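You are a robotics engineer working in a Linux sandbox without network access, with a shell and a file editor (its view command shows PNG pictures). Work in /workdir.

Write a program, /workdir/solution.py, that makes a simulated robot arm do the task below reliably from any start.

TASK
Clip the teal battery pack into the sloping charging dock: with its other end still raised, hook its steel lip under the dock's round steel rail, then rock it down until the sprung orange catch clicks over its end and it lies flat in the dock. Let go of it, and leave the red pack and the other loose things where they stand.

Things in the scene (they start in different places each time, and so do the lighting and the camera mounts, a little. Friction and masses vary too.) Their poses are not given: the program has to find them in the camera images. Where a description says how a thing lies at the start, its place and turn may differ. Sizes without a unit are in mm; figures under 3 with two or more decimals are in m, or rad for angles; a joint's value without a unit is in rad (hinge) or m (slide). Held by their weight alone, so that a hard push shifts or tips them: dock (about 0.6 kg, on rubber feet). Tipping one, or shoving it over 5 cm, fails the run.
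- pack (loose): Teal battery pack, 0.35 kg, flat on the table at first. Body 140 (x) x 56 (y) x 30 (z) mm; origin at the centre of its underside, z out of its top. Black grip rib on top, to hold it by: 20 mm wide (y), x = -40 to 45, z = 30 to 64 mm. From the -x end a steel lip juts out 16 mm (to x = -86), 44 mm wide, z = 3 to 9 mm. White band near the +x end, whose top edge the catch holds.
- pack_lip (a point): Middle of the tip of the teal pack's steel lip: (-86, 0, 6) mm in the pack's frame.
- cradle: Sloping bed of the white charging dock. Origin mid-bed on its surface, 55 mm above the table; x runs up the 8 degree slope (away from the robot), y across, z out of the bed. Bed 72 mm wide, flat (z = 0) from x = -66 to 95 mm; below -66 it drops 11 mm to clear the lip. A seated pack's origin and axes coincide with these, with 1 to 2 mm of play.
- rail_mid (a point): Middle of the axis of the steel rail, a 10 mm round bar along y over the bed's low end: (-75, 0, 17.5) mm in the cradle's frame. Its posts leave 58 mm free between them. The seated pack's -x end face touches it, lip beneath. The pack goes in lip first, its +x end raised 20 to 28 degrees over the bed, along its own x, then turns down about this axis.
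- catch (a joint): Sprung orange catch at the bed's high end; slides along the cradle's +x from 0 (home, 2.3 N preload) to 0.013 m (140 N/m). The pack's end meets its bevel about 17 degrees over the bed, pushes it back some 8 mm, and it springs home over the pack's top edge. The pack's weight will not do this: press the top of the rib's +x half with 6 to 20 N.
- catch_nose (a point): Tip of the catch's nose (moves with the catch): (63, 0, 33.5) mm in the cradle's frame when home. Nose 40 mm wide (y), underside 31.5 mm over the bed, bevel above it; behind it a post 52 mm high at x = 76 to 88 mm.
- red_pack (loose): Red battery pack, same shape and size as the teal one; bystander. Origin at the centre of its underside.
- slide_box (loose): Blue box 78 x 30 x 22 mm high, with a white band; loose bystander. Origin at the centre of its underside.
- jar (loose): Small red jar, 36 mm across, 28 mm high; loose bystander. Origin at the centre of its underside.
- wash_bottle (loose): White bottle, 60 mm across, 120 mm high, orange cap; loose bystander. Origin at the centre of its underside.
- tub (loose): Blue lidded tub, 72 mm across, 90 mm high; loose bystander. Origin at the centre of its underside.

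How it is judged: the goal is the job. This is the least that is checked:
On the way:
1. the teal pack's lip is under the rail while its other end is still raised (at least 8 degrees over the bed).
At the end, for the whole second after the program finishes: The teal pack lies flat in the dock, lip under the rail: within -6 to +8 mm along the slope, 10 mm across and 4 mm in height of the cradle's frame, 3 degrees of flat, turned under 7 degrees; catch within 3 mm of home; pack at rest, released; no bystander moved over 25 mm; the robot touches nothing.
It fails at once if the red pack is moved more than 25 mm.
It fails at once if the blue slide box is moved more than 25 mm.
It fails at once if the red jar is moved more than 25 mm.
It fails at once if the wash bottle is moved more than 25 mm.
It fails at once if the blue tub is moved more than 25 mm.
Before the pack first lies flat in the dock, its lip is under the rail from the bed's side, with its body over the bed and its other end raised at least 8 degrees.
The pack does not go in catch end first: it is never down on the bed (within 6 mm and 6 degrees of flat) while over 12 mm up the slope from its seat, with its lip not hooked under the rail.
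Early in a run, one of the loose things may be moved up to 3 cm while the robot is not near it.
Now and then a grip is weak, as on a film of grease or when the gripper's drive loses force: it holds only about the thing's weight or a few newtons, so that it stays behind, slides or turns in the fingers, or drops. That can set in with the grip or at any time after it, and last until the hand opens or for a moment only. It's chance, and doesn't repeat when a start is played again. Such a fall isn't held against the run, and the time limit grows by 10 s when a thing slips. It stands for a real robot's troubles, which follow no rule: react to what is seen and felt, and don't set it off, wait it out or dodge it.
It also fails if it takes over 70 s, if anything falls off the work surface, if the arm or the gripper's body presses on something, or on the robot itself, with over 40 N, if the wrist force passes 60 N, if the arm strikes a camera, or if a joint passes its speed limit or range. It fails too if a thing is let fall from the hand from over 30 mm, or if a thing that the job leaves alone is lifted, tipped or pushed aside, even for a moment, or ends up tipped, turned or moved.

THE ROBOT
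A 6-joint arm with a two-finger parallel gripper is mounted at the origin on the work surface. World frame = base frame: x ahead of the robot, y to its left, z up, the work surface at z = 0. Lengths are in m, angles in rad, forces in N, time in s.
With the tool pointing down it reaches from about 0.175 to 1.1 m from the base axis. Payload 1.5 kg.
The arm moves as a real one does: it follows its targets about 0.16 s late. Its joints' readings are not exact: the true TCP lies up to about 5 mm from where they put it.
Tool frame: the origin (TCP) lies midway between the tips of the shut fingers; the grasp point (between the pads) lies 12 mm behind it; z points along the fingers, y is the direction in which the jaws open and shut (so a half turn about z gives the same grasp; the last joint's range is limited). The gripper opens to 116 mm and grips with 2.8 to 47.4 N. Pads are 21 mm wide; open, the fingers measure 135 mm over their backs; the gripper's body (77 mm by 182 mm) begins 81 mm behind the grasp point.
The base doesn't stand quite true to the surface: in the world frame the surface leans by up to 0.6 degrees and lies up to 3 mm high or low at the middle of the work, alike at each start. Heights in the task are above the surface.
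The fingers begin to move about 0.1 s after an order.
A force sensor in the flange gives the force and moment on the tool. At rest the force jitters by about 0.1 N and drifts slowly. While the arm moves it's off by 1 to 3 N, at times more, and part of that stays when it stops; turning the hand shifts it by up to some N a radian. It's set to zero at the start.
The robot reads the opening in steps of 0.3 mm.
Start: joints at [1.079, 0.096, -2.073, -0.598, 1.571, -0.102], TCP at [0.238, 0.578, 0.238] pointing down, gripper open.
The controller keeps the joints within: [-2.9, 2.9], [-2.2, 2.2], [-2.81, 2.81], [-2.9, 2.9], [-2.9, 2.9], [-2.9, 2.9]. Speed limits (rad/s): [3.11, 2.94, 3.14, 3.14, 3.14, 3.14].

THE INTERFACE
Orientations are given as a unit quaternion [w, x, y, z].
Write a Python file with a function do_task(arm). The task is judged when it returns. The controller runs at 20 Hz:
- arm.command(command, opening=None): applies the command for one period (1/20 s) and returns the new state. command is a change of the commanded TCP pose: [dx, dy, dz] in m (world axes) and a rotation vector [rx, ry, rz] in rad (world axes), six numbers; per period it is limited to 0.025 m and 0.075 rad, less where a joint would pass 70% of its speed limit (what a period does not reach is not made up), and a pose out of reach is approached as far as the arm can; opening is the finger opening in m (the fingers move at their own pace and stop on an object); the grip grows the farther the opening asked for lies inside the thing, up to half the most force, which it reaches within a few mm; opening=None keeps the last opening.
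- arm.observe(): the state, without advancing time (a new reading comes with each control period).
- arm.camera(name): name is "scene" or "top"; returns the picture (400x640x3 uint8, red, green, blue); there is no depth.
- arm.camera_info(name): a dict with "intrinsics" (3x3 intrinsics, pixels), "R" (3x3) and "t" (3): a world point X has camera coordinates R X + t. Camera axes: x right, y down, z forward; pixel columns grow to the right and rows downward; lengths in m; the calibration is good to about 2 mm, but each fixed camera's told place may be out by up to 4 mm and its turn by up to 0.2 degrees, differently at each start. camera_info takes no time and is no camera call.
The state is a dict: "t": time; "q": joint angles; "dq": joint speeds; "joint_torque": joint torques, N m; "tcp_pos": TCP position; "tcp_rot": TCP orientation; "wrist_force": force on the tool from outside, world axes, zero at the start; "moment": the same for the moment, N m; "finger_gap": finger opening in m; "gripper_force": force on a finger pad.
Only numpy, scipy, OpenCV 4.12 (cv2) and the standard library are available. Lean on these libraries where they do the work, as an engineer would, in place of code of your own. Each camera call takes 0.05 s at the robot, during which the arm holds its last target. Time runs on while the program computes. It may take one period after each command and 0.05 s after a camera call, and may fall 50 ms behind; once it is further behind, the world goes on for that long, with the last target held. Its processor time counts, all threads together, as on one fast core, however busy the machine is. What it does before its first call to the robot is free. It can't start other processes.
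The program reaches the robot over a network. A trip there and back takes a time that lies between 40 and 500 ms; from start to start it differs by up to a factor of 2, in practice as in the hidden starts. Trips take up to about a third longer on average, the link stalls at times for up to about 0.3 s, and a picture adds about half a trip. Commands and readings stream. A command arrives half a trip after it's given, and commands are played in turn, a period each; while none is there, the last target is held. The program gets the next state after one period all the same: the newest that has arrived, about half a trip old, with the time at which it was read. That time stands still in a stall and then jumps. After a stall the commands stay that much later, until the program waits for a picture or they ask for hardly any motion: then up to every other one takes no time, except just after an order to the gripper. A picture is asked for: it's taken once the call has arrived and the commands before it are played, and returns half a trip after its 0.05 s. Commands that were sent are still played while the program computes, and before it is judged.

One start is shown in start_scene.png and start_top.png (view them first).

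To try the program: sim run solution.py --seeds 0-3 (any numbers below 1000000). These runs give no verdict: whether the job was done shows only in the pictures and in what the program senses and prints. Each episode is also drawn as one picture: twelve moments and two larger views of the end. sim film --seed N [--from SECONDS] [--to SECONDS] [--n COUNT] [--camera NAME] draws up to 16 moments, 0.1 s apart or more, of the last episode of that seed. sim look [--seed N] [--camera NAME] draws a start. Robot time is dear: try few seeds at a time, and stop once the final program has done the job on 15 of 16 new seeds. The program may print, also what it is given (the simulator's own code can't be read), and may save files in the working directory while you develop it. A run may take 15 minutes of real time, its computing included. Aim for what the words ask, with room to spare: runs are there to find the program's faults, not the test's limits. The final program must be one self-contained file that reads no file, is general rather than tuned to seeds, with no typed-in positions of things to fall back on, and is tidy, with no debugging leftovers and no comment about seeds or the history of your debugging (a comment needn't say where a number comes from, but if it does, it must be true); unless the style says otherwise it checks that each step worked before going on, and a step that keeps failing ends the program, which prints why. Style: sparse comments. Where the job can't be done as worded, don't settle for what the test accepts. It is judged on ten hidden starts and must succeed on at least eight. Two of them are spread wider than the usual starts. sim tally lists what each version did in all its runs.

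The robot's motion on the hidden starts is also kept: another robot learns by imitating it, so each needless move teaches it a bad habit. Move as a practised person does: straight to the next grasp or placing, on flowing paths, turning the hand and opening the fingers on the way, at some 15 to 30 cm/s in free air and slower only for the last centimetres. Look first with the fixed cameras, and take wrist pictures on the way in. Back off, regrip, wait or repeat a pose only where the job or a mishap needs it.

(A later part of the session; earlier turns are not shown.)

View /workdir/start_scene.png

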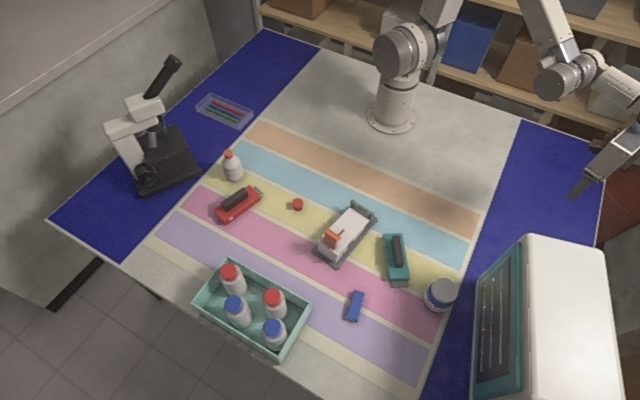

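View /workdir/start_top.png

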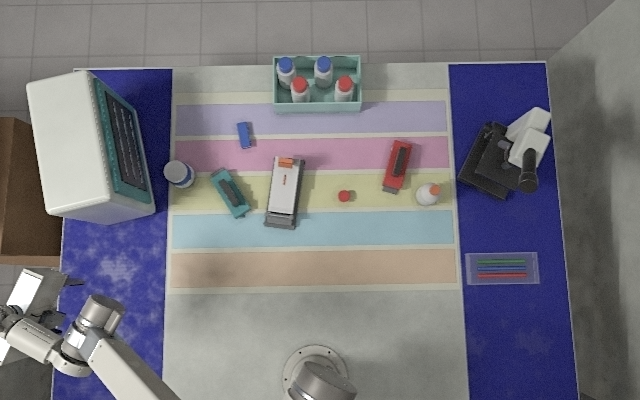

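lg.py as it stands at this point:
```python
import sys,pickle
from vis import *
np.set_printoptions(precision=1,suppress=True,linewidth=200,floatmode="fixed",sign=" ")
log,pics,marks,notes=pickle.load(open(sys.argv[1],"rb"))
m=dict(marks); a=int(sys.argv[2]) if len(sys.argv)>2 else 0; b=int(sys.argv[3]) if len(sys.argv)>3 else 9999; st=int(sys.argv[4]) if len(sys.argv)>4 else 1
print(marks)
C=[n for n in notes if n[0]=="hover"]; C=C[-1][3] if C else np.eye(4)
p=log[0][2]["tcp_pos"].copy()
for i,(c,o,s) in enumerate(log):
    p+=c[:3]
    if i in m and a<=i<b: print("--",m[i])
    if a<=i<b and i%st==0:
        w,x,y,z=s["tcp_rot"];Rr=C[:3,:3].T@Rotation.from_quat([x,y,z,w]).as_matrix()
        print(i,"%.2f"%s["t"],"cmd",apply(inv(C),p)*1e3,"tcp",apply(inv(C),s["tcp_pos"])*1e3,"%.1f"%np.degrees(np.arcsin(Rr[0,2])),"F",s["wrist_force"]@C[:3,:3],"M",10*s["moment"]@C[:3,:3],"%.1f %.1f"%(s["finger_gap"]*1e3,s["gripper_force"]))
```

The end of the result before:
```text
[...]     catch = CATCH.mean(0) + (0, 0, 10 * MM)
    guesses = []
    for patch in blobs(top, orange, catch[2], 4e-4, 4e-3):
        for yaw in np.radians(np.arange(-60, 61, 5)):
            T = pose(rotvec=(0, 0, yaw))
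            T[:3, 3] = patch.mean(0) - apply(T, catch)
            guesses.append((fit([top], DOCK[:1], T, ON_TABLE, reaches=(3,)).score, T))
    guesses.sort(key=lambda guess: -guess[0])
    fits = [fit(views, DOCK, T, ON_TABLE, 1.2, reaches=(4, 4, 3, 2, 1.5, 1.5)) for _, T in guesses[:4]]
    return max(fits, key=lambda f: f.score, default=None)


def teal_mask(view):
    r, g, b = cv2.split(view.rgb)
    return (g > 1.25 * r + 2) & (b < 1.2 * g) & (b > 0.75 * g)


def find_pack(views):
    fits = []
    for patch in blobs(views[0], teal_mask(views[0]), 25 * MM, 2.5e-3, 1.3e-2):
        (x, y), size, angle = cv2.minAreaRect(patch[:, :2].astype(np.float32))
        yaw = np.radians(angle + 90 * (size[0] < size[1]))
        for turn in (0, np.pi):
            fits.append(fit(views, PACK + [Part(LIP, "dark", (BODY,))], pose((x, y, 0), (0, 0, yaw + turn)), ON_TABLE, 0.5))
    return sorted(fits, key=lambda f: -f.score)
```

```bash
cd /workdir && python lg.py logs/14808_22749.pkl 215 262 1; python lg.py logs/14808_22752.pkl 240 275 1
```

```text
[(0, 'approach'), (58, 'grasp'), (78, 'close'), (88, 'carry'), (156, 'align'), (159, 'hook'), (202, 'rock'), (240, 'press'), (246, 'release')]
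215 13.06 cmd [-0.7 -7.4 63.3] tcp [-7.4 -6.5 69.1] 21.6 F [-2.9  2.6 -3.5] M [ 0.0  7.1 -0.0] 20.1 23.5
216 13.12 cmd [ 0.0 -7.4 62.1] tcp [-6.2 -6.6 68.6] 21.0 F [-3.4  2.1 -3.2] M [-0.1  6.9  0.0] 20.1 23.5
217 13.17 cmd [ 0.7 -7.4 60.8] tcp [-5.2 -6.7 68.1] 20.3 F [-3.7  1.3 -3.4] M [-0.2  6.7 -0.1] 20.1 23.5
218 13.22 cmd [ 1.4 -7.4 59.5] tcp [-4.2 -6.9 67.5] 19.6 F [-6.9  1.1 -0.9] M [ 0.0  9.2  0.2] 20.1 23.5
219 13.26 cmd [ 2.1 -7.3 58.2] tcp [-3.4 -7.1 67.0] 19.0 F [-5.6  1.5 -1.2] M [ 0.4  8.9  0.5] 20.1 23.5
220 13.32 cmd [ 2.7 -7.3 56.8] tcp [-2.3 -7.2 66.1] 18.1 F [-6.2  2.2 -0.1] M [ 0.1  8.9  0.4] 20.1 23.5
221 13.35 cmd [ 3.0 -6.9 54.5] tcp [-1.7 -7.2 65.5] 17.6 F [-7.0  2.2 -0.4] M [ 0.2  9.0  0.3] 20.1 23.5
222 13.42 cmd [ 2.9 -6.3 51.2] tcp [-0.6 -7.2 64.1] 16.5 F [-6.8  2.7  0.1] M [ 0.1  9.3  0.4] 20.1 23.5
223 13.45 cmd [ 3.1 -5.9 49.0] tcp [-0.0 -7.2 63.3] 15.9 F [-6.4  2.6 -0.3] M [ 0.2  9.6  0.5] 20.1 23.5
224 13.51 cmd [ 3.6 -5.9 47.6] tcp [ 0.8 -7.2 61.8] 14.8 F [-6.7  2.1  0.1] M [-0.0  9.6  0.4] 20.1 23.5
225 13.56 cmd [ 4.0 -5.8 46.2] tcp [ 1.6 -7.1 60.6] 13.9 F [-6.1  2.0 -0.5] M [-1.2  6.5  0.0] 20.1 23.5
226 13.61 cmd [ 4.4 -5.7 44.9] tcp [ 2.5 -7.4 59.5] 13.0 F [-7.4  0.9  4.4] M [-2.8  6.7 -0.8] 19.8 23.7
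227 13.62 cmd [ 4.8 -5.7 43.6] tcp [ 2.9 -7.5 59.2] 12.7 F [-6.8  2.7  4.1] M [-0.1  5.5 -0.0] 19.8 23.7
228 13.72 cmd [ 5.1 -5.6 42.3] tcp [ 3.9 -7.4 56.7] 10.9 F [-3.7  0.4 -0.9] M [-2.5  6.9  0.1] 19.8 23.7
229 13.77 cmd [ 5.3 -5.5 41.1] tcp [ 4.6 -7.1 55.3] 10.0 F [-3.8  1.2 -0.8] M [-1.7  7.5  0.1] 19.8 23.7
230 13.82 cmd [ 5.6 -5.5 39.9] tcp [ 5.2 -7.1 54.0] 9.1 F [-4.3  1.9  1.0] M [-1.2  8.0  0.0] 19.8 23.7
231 13.87 cmd [ 5.8 -5.4 38.8] tcp [ 6.0 -7.1 52.7] 8.3 F [-3.9  2.2  2.7] M [-0.5  8.7 -0.2] 19.8 23.7
232 13.90 cmd [ 5.9 -5.4 37.9] tcp [ 6.3 -7.1 51.8] 7.8 F [-3.5  1.5  2.8] M [-0.5  6.6  0.1] 19.8 23.7
233 13.96 cmd [ 6.0 -5.3 37.0] tcp [ 6.8 -7.0 50.0] 7.0 F [-0.9  1.4  4.2] M [-0.8  1.2  1.0] 19.8 23.7
234 14.00 cmd [ 6.1 -5.2 36.2] tcp [ 7.2 -6.9 48.8] 6.4 F [ 0.2  2.3  5.5] M [-0.5 -2.1  1.3] 19.8 23.7
235 14.07 cmd [ 6.1 -5.2 35.6] tcp [ 8.0 -7.0 46.9] 5.4 F [ 1.3  1.9  5.9] M [ 0.1 -4.2  1.4] 19.8 23.7
236 14.11 cmd [ 6.1 -5.1 35.1] tcp [ 8.4 -7.0 45.8] 4.7 F [ 1.6  2.7  6.6] M [ 0.3 -4.5  1.4] 19.8 23.7
237 14.17 cmd [ 6.1 -5.1 34.7] tcp [ 8.9 -7.0 44.5] 3.9 F [ 1.4  1.9  5.9] M [ 0.7 -4.3  1.3] 19.8 23.7
238 14.20 cmd [ 6.0 -5.0 34.5] tcp [ 9.2 -7.0 43.8] 3.4 F [ 1.9  2.0  6.0] M [ 0.6 -4.5  1.3] 19.8 23.7
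239 14.27 cmd [ 5.8 -5.0 34.4] tcp [ 9.6 -7.0 42.5] 2.6 F [ 1.7  2.4  6.3] M [ 0.4 -5.0  1.3] 19.8 23.7
-- press
240 14.32 cmd [ 5.8 -5.0 34.4] tcp [ 9.9 -7.0 41.7] 2.0 F [ 2.6  2.1  5.9] M [ 0.3 -5.5  1.3] 19.8 23.7
241 14.37 cmd [ 5.6 -5.0 34.3] tcp [10.2 -7.0 40.9] 1.5 F [ 2.6  1.6  6.5] M [ 0.6 -5.9  1.3] 19.8 23.7
242 14.42 cmd [ 5.6 -5.0 34.3] tcp [10.4 -7.0 40.3] 1.1 F [ 3.1  1.6  6.6] M [ 0.8 -6.2  1.4] 19.8 23.7
243 14.47 cmd [ 5.6 -5.0 34.3] tcp [10.4 -7.0 39.7] 0.7 F [ 1.8  1.2  4.2] M [-0.0 -5.6  0.8] 19.8 23.7
244 14.51 cmd [ 5.3 -5.0 34.2] tcp [10.5 -6.9 39.3] 0.5 F [ 3.6  0.6  6.2] M [-1.3 -7.8  1.5] 19.8 23.7
245 14.55 cmd [ 5.1 -5.0 34.1] tcp [10.6 -7.0 39.1] 0.3 F [-0.9  4.5 15.2] M [ 8.1  0.4  1.5] 19.8 23.8
-- release
246 14.62 cmd [ 5.0 -5.0 34.5] tcp [10.6 -7.1 39.1] 0.1 F [-3.7  7.2 21.8] M [ 15.3   4.7   1.3] 19.8 23.8
247 14.67 cmd [ 5.0 -5.0 35.0] tcp [10.6 -7.1 39.1] 0.1 F [-3.0  7.2 22.3] M [ 15.9   3.5   1.3] 19.8 23.8
248 14.72 cmd [ 5.0 -5.0 35.6] tcp [10.6 -7.1 39.1] 0.1 F [-3.1  7.5 22.8] M [ 16.4   2.7   1.3] 19.8 23.8
249 14.75 cmd [ 5.0 -5.0 36.2] tcp [10.6 -7.1 39.1] 0.1 F [-2.7  7.7 22.9] M [ 16.7   2.0   1.3] 19.8 23.8
250 14.82 cmd [ 5.0 -5.0 36.6] tcp [10.6 -7.1 39.1] 0.1 F [-2.4  8.1 22.8] M [ 17.0   1.4   1.4] 19.8 23.8
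251 14.86 cmd [ 5.0 -5.0 36.8] tcp [10.5 -7.1 39.0] 0.1 F [  1.5   4.3  10.9] M [ 5.0 -6.0  0.6] 20.1 4.9
252 14.92 cmd [ 5.0 -5.0 36.9] tcp [ 8.9 -6.7 38.1] -0.3 F [-1.5  2.1 -0.0] M [-0.4  1.0  0.1] 24.4 0.0
253 14.95 cmd [ 5.0 -5.0 37.5] tcp [ 8.8 -6.5 37.9] -0.3 F [-1.5  1.5  0.3] M [-0.5  0.9  0.1] 28.1 0.0
254 15.01 cmd [ 5.0 -5.0 39.7] tcp [ 8.7 -6.5 37.9] -0.3 F [-1.7  2.0  0.5] M [-0.4  0.8  0.1] 35.2 0.0
255 15.05 cmd [ 4.9 -5.0 44.7] tcp [ 8.6 -6.4 37.8] -0.3 F [-1.7  2.3  0.6] M [-0.3  1.0  0.1] 40.2 0.0
256 15.11 cmd [ 4.8 -4.8 52.2] tcp [ 8.4 -6.1 37.5] -0.4 F [-2.1  2.7  0.1] M [-0.4  1.0  0.1] 43.0 0.0
257 15.17 cmd [ 4.4 -4.4 61.4] tcp [ 8.2 -5.9 37.3] -0.4 F [-1.0  2.1  0.5] M [-0.4  0.9  0.2] 43.6 0.0
258 15.20 cmd [ 3.7 -3.7 71.1] tcp [ 7.9 -5.6 37.1] -0.4 F [-2.1  2.3  0.4] M [-0.5  0.8  0.1] 43.9 0.0
259 15.27 cmd [ 2.6 -2.6 80.7] tcp [ 7.1 -4.5 37.1] -0.5 F [-1.6  2.1 -0.9] M [-0.3  1.1  0.1] 43.9 0.0
260 15.32 cmd [ 1.1 -1.1 90.2] tcp [ 6.4 -3.4 38.3] -0.6 F [-2.3  1.9 -1.4] M [-0.3  1.2 -0.0] 43.9 0.0
261 15.37 cmd [-1.1  0.9 99.4] tcp [ 5.8 -2.6 41.5] -0.7 F [-2.4  2.1 -1.2] M [-0.1  1.1 -0.1] 43.9 0.0
[(0, 'approach'), (69, 'grasp'), (91, 'close'), (102, 'carry'), (165, 'align'), (168, 'hook'), (216, 'rock'), (254, 'press'), (259, 'release')]
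240 14.79 cmd [11.2 -6.7 48.6] tcp [ 5.4 -7.0 59.9] 13.5 F [-0.7  0.1  0.6] M [-0.1  8.9  1.4] 19.8 23.7
241 14.85 cmd [10.9 -6.4 45.5] tcp [ 5.5 -6.7 57.6] 12.2 F [ 1.4 -1.0 -0.4] M [-1.8  0.9  0.3] 19.8 23.7
242 14.89 cmd [10.4 -6.1 42.0] tcp [ 6.1 -6.7 56.4] 11.5 F [-1.7 -0.5 -0.5] M [ 0.1  7.5  0.1] 19.8 23.7
243 14.95 cmd [10.7 -6.1 40.8] tcp [ 7.0 -6.7 54.8] 10.4 F [-1.0 -1.1  0.6] M [ 0.0  7.9  0.2] 19.8 23.7
244 14.99 cmd [11.0 -6.1 39.6] tcp [ 7.5 -6.7 53.7] 9.6 F [-1.1 -0.8  0.7] M [ 0.2  8.5  0.2] 19.8 23.7
245 15.05 cmd [11.3 -6.1 38.6] tcp [ 8.2 -6.7 52.1] 8.5 F [-1.9 -0.7  1.9] M [ 0.4  9.2  0.2] 19.8 23.7
246 15.10 cmd [11.5 -6.1 37.6] tcp [ 8.9 -6.7 50.7] 7.6 F [-1.4 -0.5  2.3] M [ 1.1  9.4  0.2] 19.8 23.7
247 15.14 cmd [11.7 -6.1 36.7] tcp [ 9.4 -6.7 49.6] 6.9 F [-2.5  0.3  3.3] M [ 1.6 10.5 -0.2] 19.8 23.7
248 15.20 cmd [11.9 -6.1 35.9] tcp [10.0 -6.7 48.2] 5.9 F [-2.0 -0.1  3.6] M [ 2.1 10.6 -0.1] 19.8 23.7
249 15.23 cmd [12.0 -6.1 35.2] tcp [10.3 -6.7 47.4] 5.4 F [-2.6 -0.1  3.0] M [ 2.1 10.8 -0.4] 19.8 23.7
250 15.29 cmd [12.1 -6.1 34.7] tcp [10.8 -6.7 46.2] 4.4 F [-2.0 -0.4  2.8] M [ 1.8 10.5 -0.1] 19.8 23.7
251 15.35 cmd [12.1 -6.1 34.2] tcp [11.3 -6.7 45.0] 3.6 F [-1.8 -0.6  4.0] M [ 2.1 10.7 -0.1] 19.8 23.7
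252 15.38 cmd [12.1 -6.1 34.0] tcp [11.6 -6.7 44.2] 3.1 F [-1.9  0.5  3.7] M [ 2.2 10.3 -0.5] 19.8 23.7
253 15.43 cmd [12.1 -6.1 33.8] tcp [12.0 -6.7 43.2] 2.5 F [-1.8  1.3  4.1] M [ 2.1 10.1 -0.6] 19.8 23.7
-- press
254 15.49 cmd [11.6 -6.0 33.5] tcp [12.5 -6.7 42.0] 1.8 F [-1.2  0.7  4.7] M [ 2.2  9.5 -0.4] 19.8 23.7
255 15.51 cmd [11.1 -6.0 33.2] tcp [12.6 -6.6 41.6] 1.6 F [-1.8  0.7  4.2] M [ 1.8  9.3 -0.7] 19.8 23.7
256 15.56 cmd [10.4 -5.9 32.8] tcp [13.0 -6.6 40.5] 1.1 F [ 0.6 -0.9  3.3] M [ 0.5  3.7 -0.5] 19.8 23.7
257 15.61 cmd [ 9.5 -5.6 32.2] tcp [13.6 -6.7 39.6] 0.7 F [-9.6  2.1 22.4] M [  8.2  22.1   0.1] 19.8 23.8
258 15.70 cmd [ 9.5 -5.6 32.2] tcp [15.5 -7.2 39.6] 0.4 F [-6.3  0.7 20.8] M [  7.5  14.9   0.8] 19.8 23.8
-- release
259 15.75 cmd [ 9.8 -5.9 32.9] tcp [16.1 -7.4 39.6] 0.3 F [-6.0  0.5 19.7] M [  7.5  13.3   0.7] 19.8 23.8
260 15.79 cmd [10.0 -6.1 33.6] tcp [16.2 -7.5 39.6] 0.2 F [-6.1  1.1 20.7] M [  7.5  12.9   0.5] 19.8 23.8
261 15.82 cmd [10.3 -6.2 34.4] tcp [16.3 -7.5 39.6] 0.2 F [-6.5  1.1 21.5] M [  8.2  13.2   0.4] 19.8 23.8
262 15.90 cmd [10.4 -6.3 35.2] tcp [16.3 -7.5 39.5] 0.2 F [-7.1  2.1 24.7] M [ 10.2  14.1   0.4] 19.8 23.8
263 15.93 cmd [10.6 -6.4 35.7] tcp [16.3 -7.5 39.5] 0.2 F [-7.2  1.9 25.4] M [ 10.7  14.5   0.4] 19.8 23.8
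264 16.00 cmd [10.7 -6.5 36.0] tcp [16.3 -7.5 39.5] 0.2 F [-6.5  2.1 25.2] M [ 10.0  13.1   0.1] 19.8 23.8
265 16.05 cmd [10.8 -6.6 36.2] tcp [15.7 -7.6 39.0] 0.1 F [ 1.0 -0.8  0.5] M [ 0.2  0.8  0.2] 20.7 0.0
266 16.09 cmd [10.9 -6.6 36.3] tcp [14.9 -7.3 38.3] -0.1 F [ 1.0 -0.3  1.1] M [-0.4  1.0  0.2] 24.4 0.0
267 16.14 cmd [10.9 -6.7 37.0] tcp [14.5 -7.2 37.8] -0.2 F [ 0.8 -0.9  1.3] M [-0.3  1.3  0.3] 30.0 0.0
268 16.19 cmd [11.0 -6.7 39.3] tcp [14.4 -7.1 37.8] -0.2 F [ 1.0 -0.7  1.2] M [-0.2  1.5  0.3] 36.2 0.0
269 16.23 cmd [11.0 -6.7 44.2] tcp [14.2 -7.0 37.6] -0.3 F [ 1.0 -0.5  0.8] M [-0.2  1.7  0.4] 40.8 0.0
270 16.30 cmd [10.8 -6.7 51.7] tcp [13.9 -6.9 37.4] -0.3 F [ 1.5 -0.4  0.9] M [-0.1  1.8  0.5] 43.3 0.0
271 16.32 cmd [10.4 -6.5 60.9] tcp [13.9 -6.9 37.4] -0.4 F [ 1.6 -0.6  0.9] M [-0.1  1.9  0.5] 43.6 0.0
272 16.40 cmd [ 9.5 -6.2 70.5] tcp [13.2 -6.6 37.0] -0.4 F [ 0.8 -0.4  0.7] M [-0.0  1.5  0.3] 43.9 0.0
273 16.43 cmd [ 8.1 -5.7 80.1] tcp [12.7 -6.4 36.7] -0.5 F [ 0.8 -0.5  0.8] M [-0.3  1.6  0.4] 43.9 0.0
274 16.48 cmd [ 6.0 -5.0 89.6] tcp [11.8 -6.0 36.1] -0.6 F [ 0.7  0.1 -0.3] M [-0.3  1.4  0.2] 43.9 0.0
```

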